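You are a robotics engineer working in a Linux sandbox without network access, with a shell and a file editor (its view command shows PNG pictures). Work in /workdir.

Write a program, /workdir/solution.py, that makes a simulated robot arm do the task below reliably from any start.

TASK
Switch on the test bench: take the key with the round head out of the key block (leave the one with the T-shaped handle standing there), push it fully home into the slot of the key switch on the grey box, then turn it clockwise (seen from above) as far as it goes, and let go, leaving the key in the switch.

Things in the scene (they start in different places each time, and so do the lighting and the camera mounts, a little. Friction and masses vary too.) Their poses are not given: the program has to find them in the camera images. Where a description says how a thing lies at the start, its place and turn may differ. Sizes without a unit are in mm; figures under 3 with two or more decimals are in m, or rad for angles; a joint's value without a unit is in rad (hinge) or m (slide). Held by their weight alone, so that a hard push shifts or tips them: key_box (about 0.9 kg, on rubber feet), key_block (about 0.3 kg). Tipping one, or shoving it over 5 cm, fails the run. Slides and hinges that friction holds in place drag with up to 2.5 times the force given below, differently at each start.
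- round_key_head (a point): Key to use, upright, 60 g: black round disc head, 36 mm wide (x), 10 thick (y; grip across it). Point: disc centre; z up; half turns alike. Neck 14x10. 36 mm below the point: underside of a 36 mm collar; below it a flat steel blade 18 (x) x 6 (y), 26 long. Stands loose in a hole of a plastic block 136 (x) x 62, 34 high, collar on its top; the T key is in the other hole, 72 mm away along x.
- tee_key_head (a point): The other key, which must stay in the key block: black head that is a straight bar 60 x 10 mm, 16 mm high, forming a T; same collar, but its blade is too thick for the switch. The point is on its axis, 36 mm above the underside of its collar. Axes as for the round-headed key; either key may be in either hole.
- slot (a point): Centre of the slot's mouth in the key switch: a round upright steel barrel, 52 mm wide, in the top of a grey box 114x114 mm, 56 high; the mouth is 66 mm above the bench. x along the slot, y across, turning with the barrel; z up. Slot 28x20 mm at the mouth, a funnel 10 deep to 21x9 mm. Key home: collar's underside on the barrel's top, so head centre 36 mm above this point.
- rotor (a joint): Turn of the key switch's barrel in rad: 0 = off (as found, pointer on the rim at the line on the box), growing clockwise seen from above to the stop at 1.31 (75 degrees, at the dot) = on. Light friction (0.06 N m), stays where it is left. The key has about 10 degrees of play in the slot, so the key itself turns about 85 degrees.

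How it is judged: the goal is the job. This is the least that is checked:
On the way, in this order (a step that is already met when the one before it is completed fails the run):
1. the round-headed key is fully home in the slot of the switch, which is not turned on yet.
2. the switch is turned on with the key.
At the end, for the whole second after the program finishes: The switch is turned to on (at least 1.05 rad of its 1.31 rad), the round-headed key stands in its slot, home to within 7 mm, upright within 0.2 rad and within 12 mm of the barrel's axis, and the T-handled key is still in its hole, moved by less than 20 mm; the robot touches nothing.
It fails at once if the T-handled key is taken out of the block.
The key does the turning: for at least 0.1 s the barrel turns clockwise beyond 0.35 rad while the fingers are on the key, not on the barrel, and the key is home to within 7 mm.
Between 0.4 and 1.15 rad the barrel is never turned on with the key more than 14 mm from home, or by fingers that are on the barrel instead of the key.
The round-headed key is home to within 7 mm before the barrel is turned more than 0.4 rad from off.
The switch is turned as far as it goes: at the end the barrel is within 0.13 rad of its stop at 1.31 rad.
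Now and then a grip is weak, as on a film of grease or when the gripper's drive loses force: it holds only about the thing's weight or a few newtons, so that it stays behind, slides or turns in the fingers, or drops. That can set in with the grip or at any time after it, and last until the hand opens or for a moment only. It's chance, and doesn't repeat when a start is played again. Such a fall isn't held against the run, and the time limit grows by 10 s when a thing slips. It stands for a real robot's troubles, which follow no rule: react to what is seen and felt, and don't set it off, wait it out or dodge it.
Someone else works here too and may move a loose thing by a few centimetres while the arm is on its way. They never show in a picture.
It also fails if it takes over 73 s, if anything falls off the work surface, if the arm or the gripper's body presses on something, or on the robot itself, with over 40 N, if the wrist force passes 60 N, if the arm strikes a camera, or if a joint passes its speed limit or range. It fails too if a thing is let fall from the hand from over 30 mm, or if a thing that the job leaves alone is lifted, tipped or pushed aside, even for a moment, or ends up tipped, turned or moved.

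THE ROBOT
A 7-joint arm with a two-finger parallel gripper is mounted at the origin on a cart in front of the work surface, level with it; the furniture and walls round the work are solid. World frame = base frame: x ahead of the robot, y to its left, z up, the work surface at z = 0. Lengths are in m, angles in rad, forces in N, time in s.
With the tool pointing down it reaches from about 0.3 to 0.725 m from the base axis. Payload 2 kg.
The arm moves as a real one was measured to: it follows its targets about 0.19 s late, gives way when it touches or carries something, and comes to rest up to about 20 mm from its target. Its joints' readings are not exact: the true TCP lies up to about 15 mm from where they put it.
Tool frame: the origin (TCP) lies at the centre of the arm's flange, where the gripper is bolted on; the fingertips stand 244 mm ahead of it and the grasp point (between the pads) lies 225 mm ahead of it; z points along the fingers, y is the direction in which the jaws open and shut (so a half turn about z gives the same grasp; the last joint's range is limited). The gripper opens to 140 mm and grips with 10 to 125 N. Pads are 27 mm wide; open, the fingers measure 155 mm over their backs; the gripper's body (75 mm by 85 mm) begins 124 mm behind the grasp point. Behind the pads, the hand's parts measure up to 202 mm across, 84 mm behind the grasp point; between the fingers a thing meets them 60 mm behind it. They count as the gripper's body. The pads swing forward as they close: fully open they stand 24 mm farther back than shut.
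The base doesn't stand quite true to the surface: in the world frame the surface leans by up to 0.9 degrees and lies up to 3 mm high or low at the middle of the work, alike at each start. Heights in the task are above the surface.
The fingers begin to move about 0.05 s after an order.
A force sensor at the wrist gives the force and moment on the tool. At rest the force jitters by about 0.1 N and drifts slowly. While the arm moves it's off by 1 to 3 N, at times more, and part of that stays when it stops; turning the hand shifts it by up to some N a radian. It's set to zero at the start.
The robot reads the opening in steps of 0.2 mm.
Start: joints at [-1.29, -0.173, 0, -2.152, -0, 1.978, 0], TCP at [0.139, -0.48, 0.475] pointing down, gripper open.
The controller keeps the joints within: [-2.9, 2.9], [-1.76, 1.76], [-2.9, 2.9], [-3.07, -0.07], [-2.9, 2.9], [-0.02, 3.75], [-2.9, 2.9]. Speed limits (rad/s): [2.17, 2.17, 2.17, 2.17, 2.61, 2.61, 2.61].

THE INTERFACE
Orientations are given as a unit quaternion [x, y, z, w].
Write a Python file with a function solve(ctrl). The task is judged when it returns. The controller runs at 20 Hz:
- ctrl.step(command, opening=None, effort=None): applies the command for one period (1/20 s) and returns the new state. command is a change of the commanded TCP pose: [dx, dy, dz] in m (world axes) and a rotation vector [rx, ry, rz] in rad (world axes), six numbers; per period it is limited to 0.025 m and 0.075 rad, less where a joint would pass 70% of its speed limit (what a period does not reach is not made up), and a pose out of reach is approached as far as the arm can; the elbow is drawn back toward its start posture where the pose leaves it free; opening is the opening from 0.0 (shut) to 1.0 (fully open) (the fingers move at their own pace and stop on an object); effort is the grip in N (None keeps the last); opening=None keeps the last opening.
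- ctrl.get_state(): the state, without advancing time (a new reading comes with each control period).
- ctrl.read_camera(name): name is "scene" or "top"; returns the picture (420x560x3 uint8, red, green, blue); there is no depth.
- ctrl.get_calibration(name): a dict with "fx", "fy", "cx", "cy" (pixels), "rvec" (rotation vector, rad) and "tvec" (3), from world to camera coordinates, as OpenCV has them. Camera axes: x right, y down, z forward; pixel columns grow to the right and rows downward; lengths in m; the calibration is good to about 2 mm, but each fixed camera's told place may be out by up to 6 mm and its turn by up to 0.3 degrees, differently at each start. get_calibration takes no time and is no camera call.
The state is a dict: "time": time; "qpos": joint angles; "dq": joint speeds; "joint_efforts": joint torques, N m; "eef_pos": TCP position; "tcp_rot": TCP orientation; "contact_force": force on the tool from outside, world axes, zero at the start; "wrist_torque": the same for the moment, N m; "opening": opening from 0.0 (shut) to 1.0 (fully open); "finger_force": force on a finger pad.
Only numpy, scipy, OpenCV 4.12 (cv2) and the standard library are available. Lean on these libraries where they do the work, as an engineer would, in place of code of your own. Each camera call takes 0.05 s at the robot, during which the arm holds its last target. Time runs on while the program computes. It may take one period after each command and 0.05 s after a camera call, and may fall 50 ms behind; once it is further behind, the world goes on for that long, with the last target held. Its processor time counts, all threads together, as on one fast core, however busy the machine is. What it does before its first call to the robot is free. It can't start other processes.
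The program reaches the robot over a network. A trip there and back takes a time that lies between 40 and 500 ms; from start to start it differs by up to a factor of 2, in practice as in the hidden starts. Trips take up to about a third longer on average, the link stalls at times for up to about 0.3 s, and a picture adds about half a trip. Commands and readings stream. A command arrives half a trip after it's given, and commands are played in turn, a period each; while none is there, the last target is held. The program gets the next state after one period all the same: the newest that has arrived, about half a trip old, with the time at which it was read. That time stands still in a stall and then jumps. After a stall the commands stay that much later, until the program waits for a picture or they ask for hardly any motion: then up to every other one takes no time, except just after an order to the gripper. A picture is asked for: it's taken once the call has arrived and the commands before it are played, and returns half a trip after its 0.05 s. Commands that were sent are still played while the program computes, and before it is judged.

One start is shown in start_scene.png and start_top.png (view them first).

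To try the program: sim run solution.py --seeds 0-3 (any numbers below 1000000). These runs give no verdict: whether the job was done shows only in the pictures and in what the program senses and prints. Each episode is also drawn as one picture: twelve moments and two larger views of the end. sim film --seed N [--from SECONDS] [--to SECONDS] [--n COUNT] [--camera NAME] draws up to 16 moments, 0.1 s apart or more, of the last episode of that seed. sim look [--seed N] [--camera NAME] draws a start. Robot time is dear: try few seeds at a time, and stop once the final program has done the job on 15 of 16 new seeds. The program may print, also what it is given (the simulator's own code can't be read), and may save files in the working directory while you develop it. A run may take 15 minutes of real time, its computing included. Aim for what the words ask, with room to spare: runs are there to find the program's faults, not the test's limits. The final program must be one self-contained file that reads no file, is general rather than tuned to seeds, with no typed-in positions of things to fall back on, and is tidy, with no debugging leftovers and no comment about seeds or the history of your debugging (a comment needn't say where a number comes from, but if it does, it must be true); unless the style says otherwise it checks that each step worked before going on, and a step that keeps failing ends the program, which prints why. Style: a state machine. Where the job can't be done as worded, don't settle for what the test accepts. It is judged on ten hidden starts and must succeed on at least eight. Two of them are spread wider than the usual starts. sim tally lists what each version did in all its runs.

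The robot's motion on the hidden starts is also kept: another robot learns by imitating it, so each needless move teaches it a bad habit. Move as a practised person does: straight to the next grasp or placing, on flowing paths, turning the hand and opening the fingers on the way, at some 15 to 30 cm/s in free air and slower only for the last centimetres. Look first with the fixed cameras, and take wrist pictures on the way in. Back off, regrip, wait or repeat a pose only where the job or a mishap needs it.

View /workdir/start_scene.png

View /workdir/start_top.png

```bash
cd /workdir; ls -la; sim --help; sim run --help; sim look --help; sim film --help; nproc; python3 -V
```

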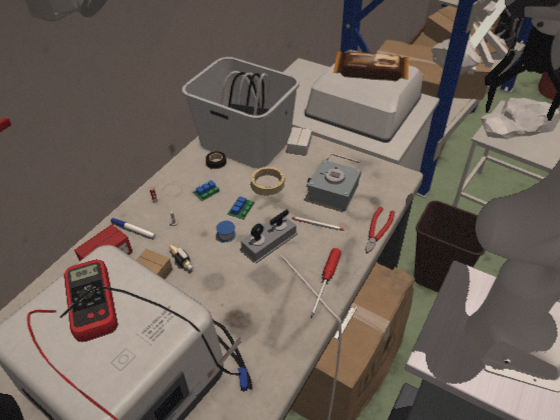

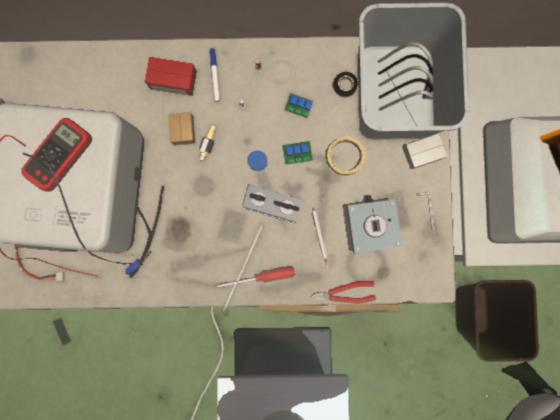

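```text
total 636
drwxr-xr-x  3 agent agent   4096 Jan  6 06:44 .
drwxr-xr-x 23 root  root    4096 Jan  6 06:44 ..
drwxr-xr-x  2 agent agent   4096 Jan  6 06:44 pics
-rw-r--r--  1 agent agent 382993 Jan  1  1970 start_scene.png
-rw-r--r--  1 agent agent 253759 Jan  1  1970 start_top.png
usage: sim [-h] {run,look,film,tally} ...

positional arguments:
  {run,look,film,tally}

options:
  -h, --help            show this help message and exit
usage: sim run [-h] [--seeds SEEDS] [--film] program

positional arguments:
  program

options:
  -h, --help     show this help message and exit
  --seeds SEEDS
  --film
usage: sim look [-h] [--seed SEED] [--camera CAMERA]

options:
  -h, --help       show this help message and exit
  --seed SEED
  --camera CAMERA
usage: sim film [-h] [--seed SEED] [--from START] [--to STOP] [--n N]
                [--camera CAMERA]

options:
  -h, --help       show this help message and exit
  --seed SEED
  --from START
  --to STOP
  --n N
  --camera CAMERA
4
Python 3.13.15
```

```bash
cd /workdir; time sim look --seed 1; sim look --seed 1 --camera top; sim look --seed 1 --camera scene; ls -la pics; sim tally; python3 -c "import cv2,scipy,numpy;print(cv2.__version__,scipy.__version__,numpy.__version__)"; python3 -c "import matplotlib" 
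```

```text
picture: /workdir/pics/look_1.png
picture: /workdir/pics/look_2.png
picture: /workdir/pics/look_3.png
total 1012
drwxr-xr-x 2 agent agent   4096 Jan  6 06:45 .
drwxr-xr-x 3 agent agent   4096 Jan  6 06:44 ..
-rw-r--r-- 1 agent agent 377757 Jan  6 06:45 look_1.png
-rw-r--r-- 1 agent agent 262490 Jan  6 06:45 look_2.png
-rw-r--r-- 1 agent agent 377757 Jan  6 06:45 look_3.png
no runs yet
4.12.0 1.16.1 2.3.5

real	0m13.711s
user	0m0.082s
sys	0m0.012s
Traceback (most recent call last):
  File "<string>", line 1, in <module>
    import matplotlib
ModuleNotFoundError: No module named 'matplotlib'
```

```bash
cd /workdir; mkdir -p data; cat > grab.py <<'E'
import numpy as np, cv2, pickle, time, os
def solve(ctrl):
    d={}
    s=ctrl.get_state(); print(s)
    for n in ('top','scene'):
        d[n]=[ctrl.read_camera(n) for _ in range(2)]
        d[n+'_cal']=ctrl.get_calibration(n)
        print(n,d[n+'_cal'], ctrl.get_state()['time'])
    k=len(os.listdir('/workdir/data'))
    pickle.dump(d,open('/workdir/data/g_%d.pkl'%time.time_ns(),'wb'))
E
time sim run grab.py --seeds 0-3; ls data pics; sim tally
```

```text
seed 0: ran (2.91 s)
  peaks (forces smoothed over 0.04 s; joint_speed as a share of its limit): {'wrist_N': 0.09, 'joint_speed': 0.0}
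  printed:
    {'time': 0.0, 'qpos': array([-1.29000758e+00, -1.70645256e-01,  1.47586461e-05, -2.15262068e+00,
           -1.66572658e-07,  1.97839119e+00,  1.43862794e-05]), 'dq': array([-0.00364697, -0.00169463, -0.00277871,  0.00027948,  0.00167584,
            0.00600057,  0.00103931]), 'joint_efforts': array([  0.03049034, -26.45471672,  -0.12614246,  24.15020416,
             0.64728429,   2.61252524,  -0.02781853]), 'eef_pos': array([ 0.138626  , -0.48063105,  0.47328202]), 'tcp_rot': array([ 0.79909627, -0.60120041, -0.00143289, -0.00107634]), 'contact_force': array([0., 0., 0.]), 'wrist_torque': array([-0.00152784, -0.00098826, -0.00229811]), 'finger_force': 0.0, 'opening': 0.9999428571428571}
    top {'fx': 561.8644079548068, 'fy': 561.8644079548068, 'cx': 280.86294382534646, 'cy': 209.23858790515337, 'rvec': array([ 2.18368044, -2.17696149,  0.10677806]), 'tvec': array([1.02891969e-04, 5.67430851e-01, 1.35611238e+00])} 0.675
    scene {'fx': 518.3289517264976, 'fy': 518.3289517264976, 'cx': 284.08326356212774, 'cy': 207.3443618809277, 'rvec': array([ 0.65937939, -2.66357639,  1.07199665]), 'tvec': array([0.45318784, 0.25238944, 1.12825744])} 1.4667
seed 1: ran (2.58 s)
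  peaks (forces smoothed over 0.04 s; joint_speed as a share of its limit): {'wrist_N': 0.09, 'joint_speed': 0.0}
  printed:
    {'time': 0.0, 'qpos': array([-1.28999828e+00, -1.70636734e-01,  1.79014107e-06, -2.15262994e+00,
            2.46032579e-06,  1.97841579e+00, -3.99418969e-06]), 'dq': array([-0.00311974, -0.00035566,  0.00409999,  0.00339853,  0.00212842,
            0.00326385,  0.00207224]), 'joint_efforts': array([  0.0334034 , -26.43304077,  -0.11572204,  24.17600696,
             0.66659296,   2.62085033,  -0.02815792]), 'eef_pos': array([ 0.13862478, -0.48063361,  0.47327554]), 'tcp_rot': array([ 0.79910044, -0.60119488, -0.00142877, -0.00107615]), 'contact_force': array([0., 0., 0.]), 'wrist_torque': array([ 0.0022678 , -0.00518863,  0.00153511]), 'finger_force': 0.0, 'opening': 0.9999428571428571}
    top {'fx': 561.8644079548068, 'fy': 561.8644079548068, 'cx': 280.86294382534646, 'cy': 209.23858790515337, 'rvec': array([ 2.17440194, -2.2158384 ,  0.0853978 ]), 'tvec': array([-0.00588138,  0.53357106,  1.36513024])} 0.5
    scene {'fx': 518.3289517264976, 'fy': 518.3289517264976, 'cx': 284.08326356212774, 'cy': 207.3443618809277, 'rvec': array([ 0.73346577, -2.64017901,  1.06558437]), 'tvec': array([0.49321139, 0.26807678, 1.12386909])} 1.1917
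seed 2: ran (2.31 s)
  peaks (forces smoothed over 0.04 s; joint_speed as a share of its limit): {'wrist_N': 0.09, 'joint_speed': 0.0}
  printed:
    {'time': 0.0, 'qpos': array([-1.28998577e+00, -1.70636415e-01,  7.77098457e-06, -2.15262155e+00,
           -7.65693726e-06,  1.97842325e+00,  2.20314403e-06]), 'dq': array([ 0.00220597,  0.00108285,  0.0023679 , -0.00234898,  0.00168334,
            0.0014242 ,  0.00095775]), 'joint_efforts': array([  0.03009929, -26.45293683,  -0.14811846,  24.14996773,
             0.65322265,   2.61399636,  -0.0512645 ]), 'eef_pos': array([ 0.13863381, -0.4806335 ,  0.47328   ]), 'tcp_rot': array([ 0.79910533, -0.6011884 , -0.00142567, -0.00106735]), 'contact_force': array([0., 0., 0.]), 'wrist_torque': array([ 0.00057114,  0.00297967, -0.00162284]), 'finger_force': 0.0, 'opening': 0.9999428571428571}
    top {'fx': 561.8644079548068, 'fy': 561.8644079548068, 'cx': 280.86294382534646, 'cy': 209.23858790515337, 'rvec': array([ 2.14698721, -2.21078351,  0.09737334]), 'tvec': array([0.00580259, 0.5516965 , 1.38328802])} 0.4833
    scene {'fx': 518.3289517264976, 'fy': 518.3289517264976, 'cx': 284.08326356212774, 'cy': 207.3443618809277, 'rvec': array([ 0.72503145, -2.65076625,  1.06882751]), 'tvec': array([0.45491868, 0.27201515, 1.13002279])} 0.95
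seed 3: ran (2.68 s)
  peaks (forces smoothed over 0.04 s; joint_speed as a share of its limit): {'wrist_N': 0.09, 'joint_speed': 0.0}
  printed:
    {'time': 0.0, 'qpos': array([-1.28999478e+00, -1.70638089e-01, -1.51696114e-06, -2.15262261e+00,
            1.49760086e-05,  1.97841089e+00,  5.13543378e-06]), 'dq': array([ 3.23990936e-04,  1.79442645e-03, -5.04266061e-04, -1.50952656e-03,
           -6.34159079e-05, -1.66659606e-03,  4.87572476e-04]), 'joint_efforts': array([ 5.21060377e-02, -2.64436805e+01, -1.36801688e-01,  2.41301721e+01,
            6.52659115e-01,  2.62657762e+00, -2.36340525e-02]), 'eef_pos': array([ 0.13862576, -0.48063399,  0.47327925]), 'tcp_rot': array([ 0.79909627, -0.60120043, -0.00142364, -0.00107982]), 'contact_force': array([0., 0., 0.]), 'wrist_torque': array([-0.00150932, -0.00209823, -0.00320856]), 'finger_force': 0.0, 'opening': 0.9999428571428571}
    top {'fx': 561.8644079548068, 'fy': 561.8644079548068, 'cx': 280.86294382534646, 'cy': 209.23858790515337, 'rvec': array([ 2.17342053, -2.20042865,  0.08361797]), 'tvec': array([-0.00448171,  0.54719681,  1.38470035])} 0.5667
    scene {'fx': 518.3289517264976, 'fy': 518.3289517264976, 'cx': 284.08326356212774, 'cy': 207.3443618809277, 'rvec': array([ 0.75656423, -2.64682852,  1.07555383]), 'tvec': array([0.46408306, 0.28321797, 1.13582259])} 1.2833
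4 run
data:
g_1799217932056993114.pkl
g_1799217933267848462.pkl
g_1799217933889491435.pkl
g_1799217935864646838.pkl

pics:
look_1.png
look_2.png
look_3.png
version 1, grab.py: 4 runs, on seeds 0-3; peak wrist force 0 N, highest fall 0 mm, largest shift of a thing to be left alone 0 mm
The program as it stands hasn't run.

real	0m22.092s
user	0m0.068s
sys	0m0.017s
```

```bash
cd /workdir; cat > show.py <<'E'
import pickle,glob,cv2,numpy as np
fs=sorted(glob.glob('data/g_*.pkl'))
D=[pickle.load(open(f,'rb')) for f in fs]
rows=[np.hstack([d['top'][0],d['scene'][0]]) for d in D]
cv2.imwrite('pics/a.png',np.vstack(rows)[:,:,::-1])
for d in D:
  for n in('top','scene'):
    c=d[n+'_cal'];R=cv2.Rodrigues(c['rvec'])[0];print(n,-R.T@c['tvec'],R[2], np.std(d[n][0].astype(float)-d[n][1]))
E
python3 show.py
```

View /workdir/pics/a.png

```text
top [0.4447451  0.00352232 1.39660396] [ 0.06410779 -0.01408737 -0.99784354] 0.7210768325946537
scene [0.11871571 0.75724061 0.99533793] [ 0.35875415 -0.59441165 -0.7197015 ] 2.553142844200992
top [ 0.43100153 -0.00378396  1.42552159] [ 0.08573431 -0.0046665  -0.99630711] 0.705457338487467
scene [0.09787644 0.73860104 1.00139077] [ 0.3489649 -0.5985259 -0.7211035] 2.536325449591623
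top [ 0.44625456 -0.00424844  1.42045004] [ 0.07180677 -0.00497755 -0.99740614] 0.711045217655379
scene [0.10742716 0.75030908 1.00557156] [ 0.35041579 -0.59882946 -0.72014724] 2.64204641825716
top [0.44496649 0.01424648 1.40100694] [ 0.08865613 -0.00897337 -0.99602187] 0.6979683097081336
scene [0.102546   0.7388361  0.99279909] [ 0.33710935 -0.60823112 -0.71861825] 2.395370466819526
```

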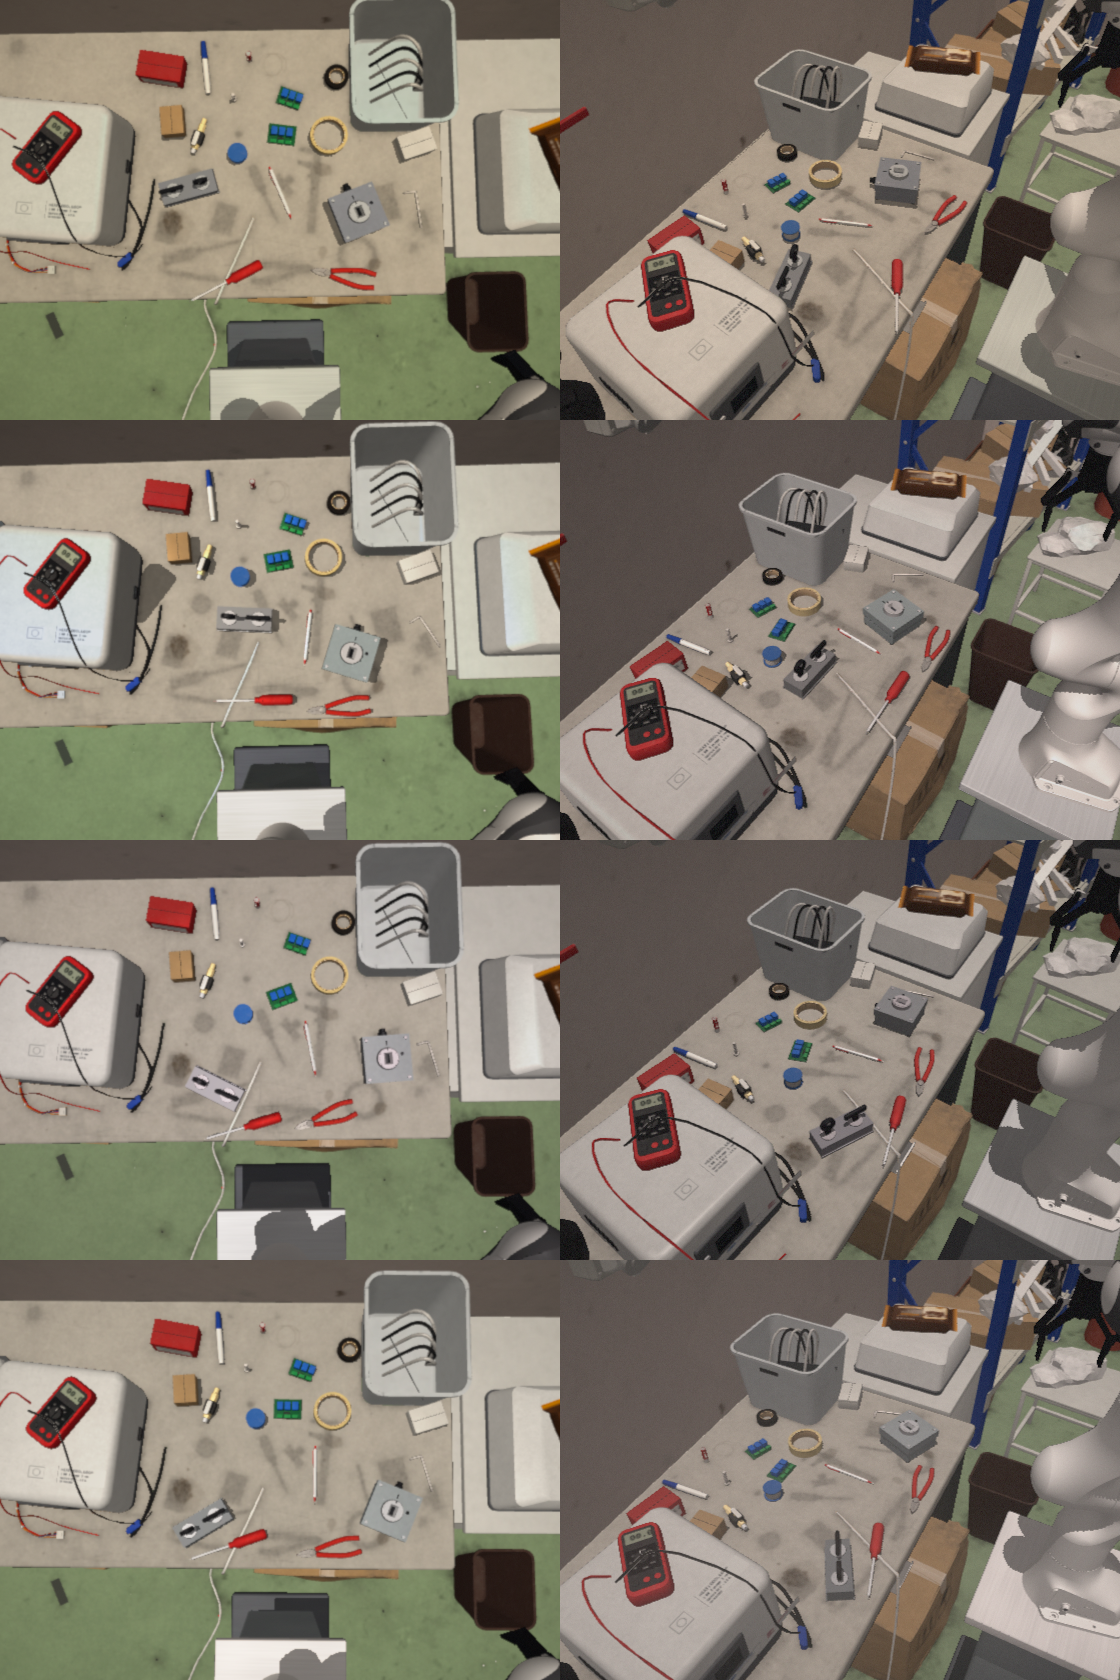

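```bash
cd /workdir; cat > show2.py <<'E'
import pickle,glob,cv2,numpy as np
fs=sorted(glob.glob('data/g_*.pkl'))
D=[pickle.load(open(f,'rb')) for f in fs]
P=[[(188,187),(356,212),(232,275),(337,180)],[(247,199),(355,232),(250,247),(333,193)],[(214,247),(387,217),(281,292),(339,168)],[(203,262),(391,249),(280,307),(348,175)]]
rows=[]
for d,p in zip(D,P):
  r=[]
  for n,(x,y) in zip(('top','top','scene','scene'),p):
    r.append(cv2.resize(d[n][0][y-42:y+42,x-42:x+42],None,fx=5,fy=5,interpolation=cv2.INTER_CUBIC))
  rows.append(np.hstack(r))
cv2.imwrite('pics/a.png',np.vstack(rows)[:,:,::-1])
E
python3 show2.py
```

View /workdir/pics/a.png

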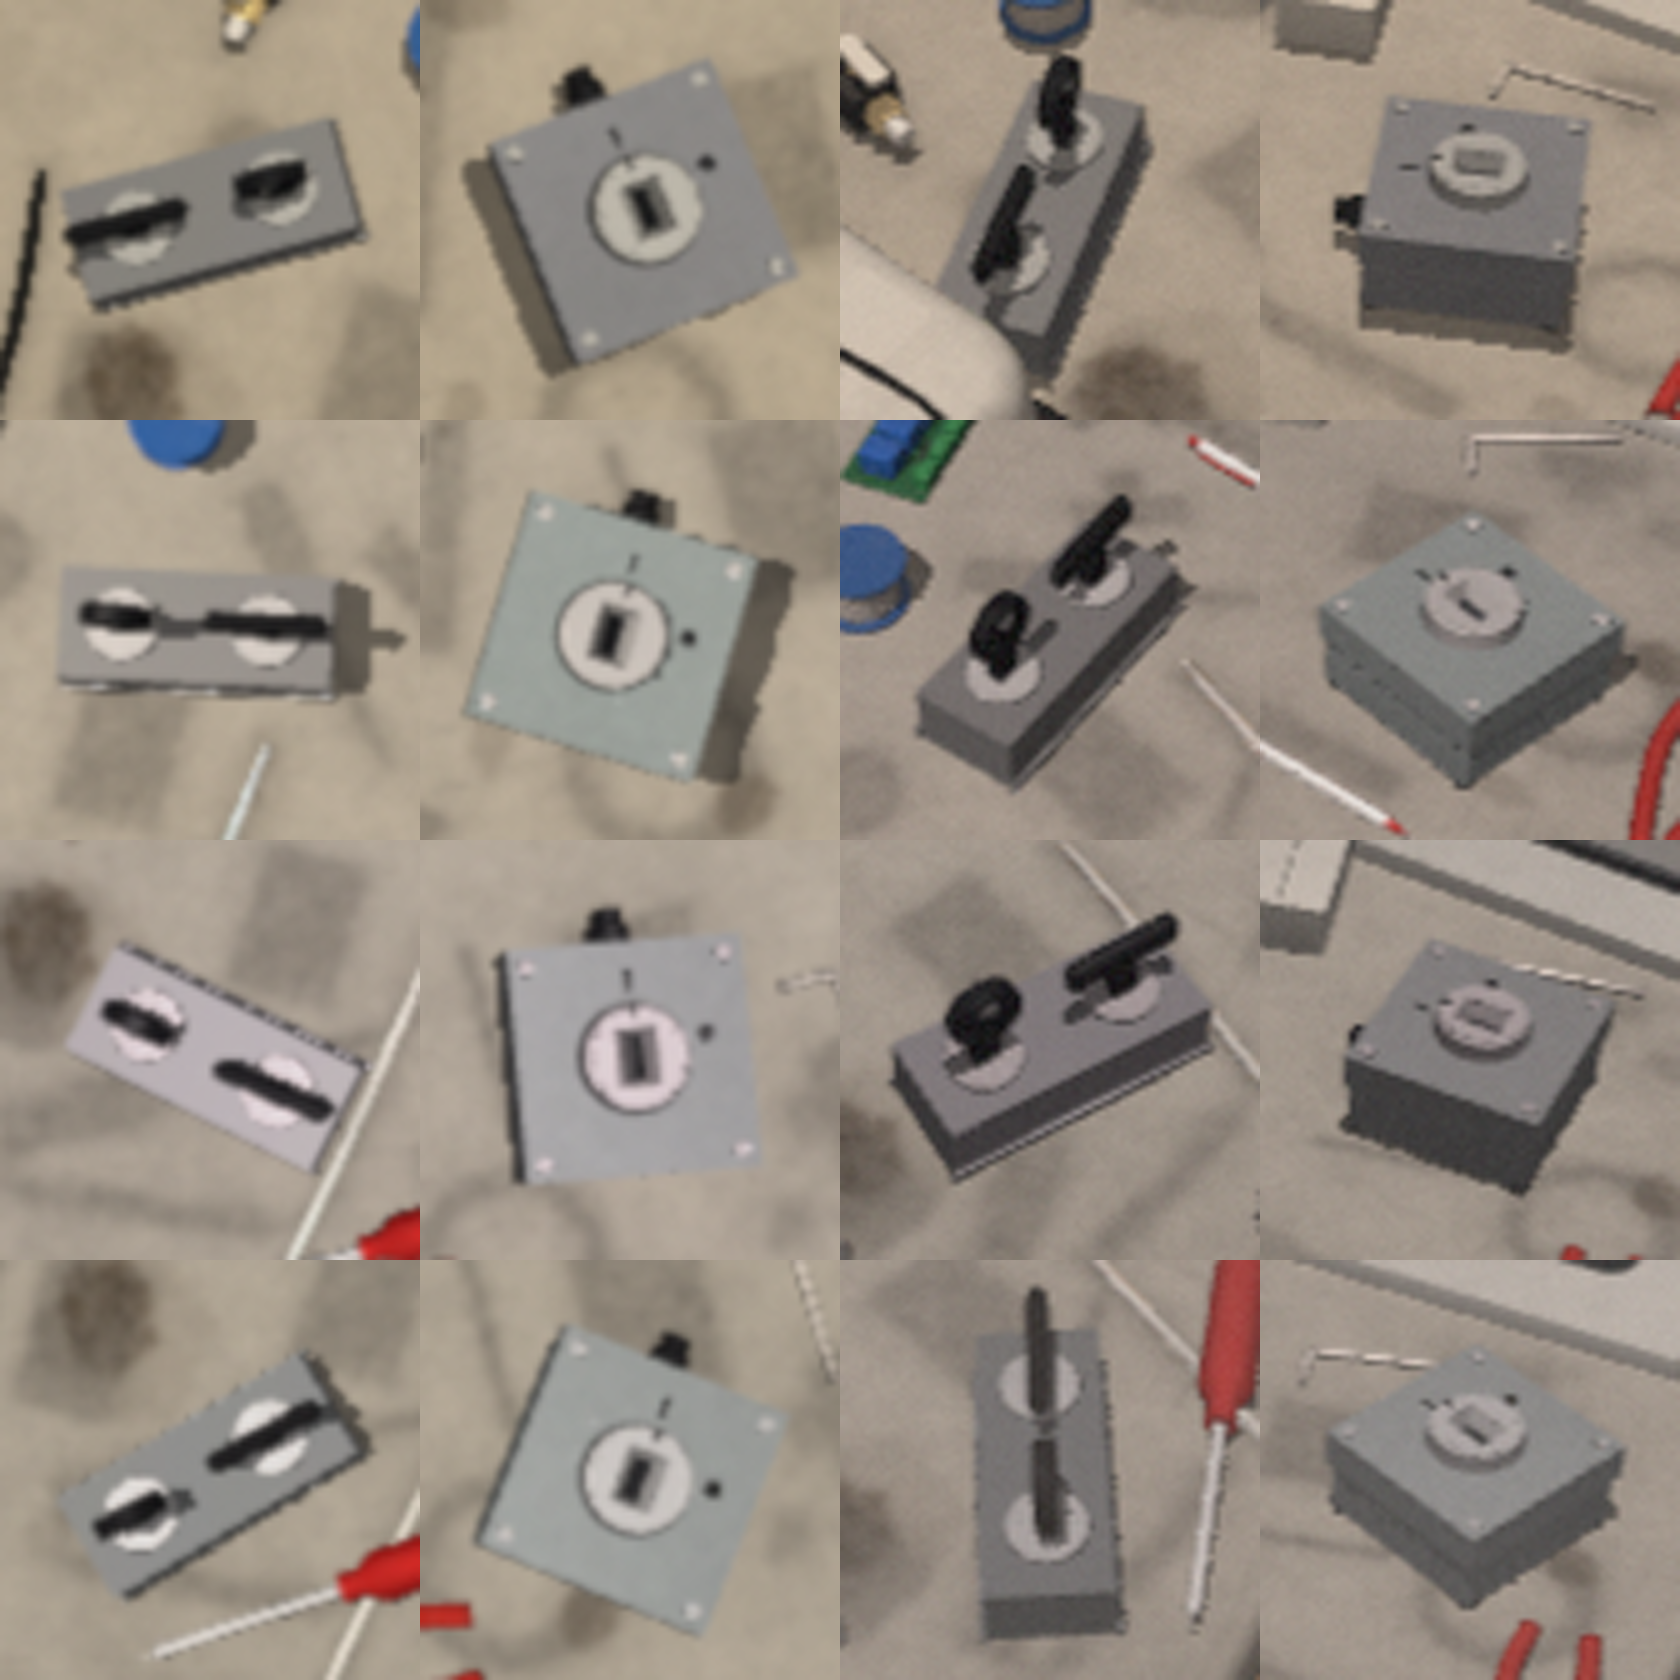

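```bash
cd /workdir; cat > ex1.py <<'E'
import numpy as np, cv2, pickle, time
from scipy.spatial.transform import Rotation as Ro
def down(yaw): return Ro.from_euler('z',yaw)*Ro.from_euler('x',np.pi)
def solve(ctrl):
    log=[];shots=[]
    s=ctrl.get_state()
    cal={n:ctrl.get_calibration(n) for n in('top','scene')}
    st={'p':s['eef_pos'].copy(),'R':Ro.from_quat(s['tcp_rot'])}
    def back(n,u,v,z):
        c=cal[n];R=cv2.Rodrigues(c['rvec'])[0];C=-R.T@c['tvec'];d=R.T@np.array([(u-c['cx'])/c['fx'],(v-c['cy'])/c['fy'],1]);return C+d*(z-C[2])/d[2]
    def step(p,R,op=None):
        s=ctrl.step(np.r_[p-st['p'],(R*st['R'].inv()).as_rotvec()],op);st['p']=p;st['R']=R
        log.append(dict(s,cp=p.copy(),cR=R.as_quat()));return s
    def move(p,yaw,T,op=None,hold=20):
        p0=st['p'];R0=st['R'];rv=(down(yaw)*R0.inv()).as_rotvec();n=int(T*20)
        for i in range(1,n+1):
            t=i/n;a=t**3*(10-15*t+6*t*t)
            step(p0+a*(np.array(p)-p0),Ro.from_rotvec(a*rv)*R0,op)
        for i in range(hold): s=step(st['p'],st['R'])
        print(np.round((s['eef_pos']-st['p'])*1e3,1),np.round(np.degrees((Ro.from_quat(s['tcp_rot'])*st['R'].inv()).as_rotvec()),2),np.round(s['contact_force'],2),np.round(s['wrist_torque'],3),round(s['opening'],3),s['time'])
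    def shot():
        shots.append({'top':ctrl.read_camera('top'),'scene':ctrl.read_camera('scene'),'s':ctrl.get_state()})
    shot()
    k=back('top',229,199,0.04);b=back('top',355,232,0.066);print(k,b)
    K=lambda h,dx=0,dy=0:np.array([k[0]+dx,k[1]+dy,0.07+0.225+h])
    B=lambda h,dx=0,dy=0:np.array([b[0]+dx,b[1]+dy,0.102+0.225+h])
    y=-np.pi/2
    move(K(0.07),y,3.2,1.0);shot()
    move(K(0.07),y,0.5,0.7,10);shot()
    move(K(0.07),y,0.5,0.4,10);shot()
    move(K(0.02),y,0.8,0.4);shot()
    move(K(0.02,0.003),y,0.4,0.4)
    move(K(0.02,0.006),y,0.4,0.4)
    move(K(0.02,0.003),y,0.4,0.4)
    move(K(0.02,0.0),y,0.4,0.4)
    move(K(0.02,0.0,0.003),y,0.4,0.4)
    move(K(0.02,0.0,0.006),y,0.4,0.4)
    move(K(0.02,0.0,0.0),y,0.4,0.4)
    move(K(0.08),y,0.8,0.4,5)
    move(K(0.08),y+0.55,1,0.4);shot()
    move(K(0.08),y-0.55,1.5,0.4);shot()
    move(B(0.06),0,2.5,0.07);shot()
    move(B(0.06),-1.5,2.,0.07);shot()
    move(B(0.06),-1.5,.5,0.4);shot()
    move(B(0.06),-1.5,.5,1.0);shot()
    move(B(0.06,0,0.13),-2.6,2,0.4);shot()
    move(B(0.06,0,0.13),-1.05,2,0.4);shot()
    pickle.dump(dict(log=log,shots=shots,cal=cal),open('/workdir/data/ex1.pkl','wb'))
E
sim run ex1.py --seeds 1; cat > s3.py <<'E'
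import pickle,cv2,numpy as np
d=pickle.load(open('data/ex1.pkl','rb'))
S=d['shots'][1:]
for n in('top','scene'):
  ims=[s[n] for s in S]
  cv2.imwrite('pics/%s.png'%n,np.vstack([np.hstack(ims[i:i+3]) for i in range(0,12,3)])[:,:,::-1])
E
python3 s3.py
```

View /workdir/pics/top.png

View /workdir/pics/scene.png

```text
seed 1: ran (49.1 s)
  peaks (forces smoothed over 0.04 s; joint_speed as a share of its limit): {'wrist_N': 1.06, 'joint_speed': 0.71}
  printed:
    [0.55903925 0.10937034 0.04      ] [ 0.4729134  -0.18999464  0.066     ]
    [-4.1 -2.2 -4.6] [-0.49  0.01  0.95] [-0.45  0.08 -0.03] [ 0.067 -0.081 -0.005] 1.0 4.725
    [-2.4 -1.2 -6.3] [-0.85  0.09  0.33] [-0.93  0.17  0.17] [ 0.069 -0.076 -0.011] 0.7 6.3833
    [-1.6 -0.4 -7.2] [-0.96  0.15 -0.25] [-0.32 -0.04  0.58] [ 0.077 -0.077 -0.003] 0.401 8.1
    [ 0.1  0.1 -2.9] [-1.1   0.88 -0.4 ] [0.09 0.19 0.16] [ 0.083 -0.112  0.001] 0.401 10.6167
    [-2.7 -0.1 -3.2] [-1.2   0.82 -0.76] [-0.18 -0.03  0.46] [ 0.098 -0.109 -0.006] 0.401 12.6917
    [-5.2 -0.6 -2.9] [-1.19  0.75 -0.76] [-0.09  0.01  0.35] [ 0.088 -0.108  0.007] 0.401 14.1083
    [-2.3  0.  -3. ] [-1.19  0.76 -0.76] [-0.15  0.06  0.17] [ 0.083 -0.105 -0.001] 0.401 15.4917
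    [ 0.6  0.6 -3. ] [-1.19  0.76 -0.76] [-0.44 -0.02  0.34] [ 0.094 -0.114 -0.001] 0.401 16.9167
    [ 0.   0.2 -3. ] [-1.16  0.77 -0.54] [-0.37  0.12  0.34] [ 0.098 -0.111 -0.   ] 0.401 18.2833
    [-0.5 -0.1 -3. ] [-1.13  0.78 -0.33] [-0.23 -0.53  0.06] [ 0.089 -0.107  0.005] 0.401 19.7083
    [ 0.5  1.  -3.1] [-1.23  0.76 -0.73] [-0.18 -0.33  0.07] [ 0.09  -0.111 -0.003] 0.401 21.1083
    [  1.6   1.  -11.7] [-1.01 -0.74 -0.8 ] [-0.13  0.22  0.85] [ 0.087 -0.062 -0.008] 0.401 22.15
    [ 0.3  0.7 -5.6] [-1.01 -0.75 -0.84] [ 0.58  0.61 -0.  ] [ 0.067 -0.021  0.017] 0.401 24.1583
    [ 0.3 -1.3 -5.9] [-0.67 -0.46  1.46] [-1.07 -0.33  0.17] [ 0.077 -0.099 -0.011] 0.401 27.3583
    [ 6.8  5.  -5.5] [ 0.03  0.28 -4.32] [0.64 1.95 0.06] [-0.061 -0.036  0.032] 0.07 31.5833
    [ 5.8  2.4 -5. ] [-0.31  0.35 -1.87] [-0.2   0.05  0.16] [ 0.041 -0.065 -0.001] 0.07 35.3083
    [ 5.7  2.4 -5. ] [-0.35  0.36 -1.88] [-0.18  0.08  0.17] [ 0.037 -0.074 -0.005] 0.401 37.5
    [ 5.7  2.4 -5. ] [-0.37  0.37 -1.88] [-0.   -0.1   0.11] [ 0.041 -0.072 -0.002] 1.0 39.6917
    [ 7.4  2.  -5.6] [-0.32  0.94 -1.89] [-2.41  0.03 -0.02] [ 0.033 -0.181 -0.01 ] 0.401 43.35
    [ 7.5  5.  -4.9] [ 0.42  0.79 -4.56] [ 0.34 -0.02  0.25] [-0.004 -0.073  0.006] 0.401 47.05
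seed 1 drawn, picture: /workdir/pics/film_5_1.png
1 run
```

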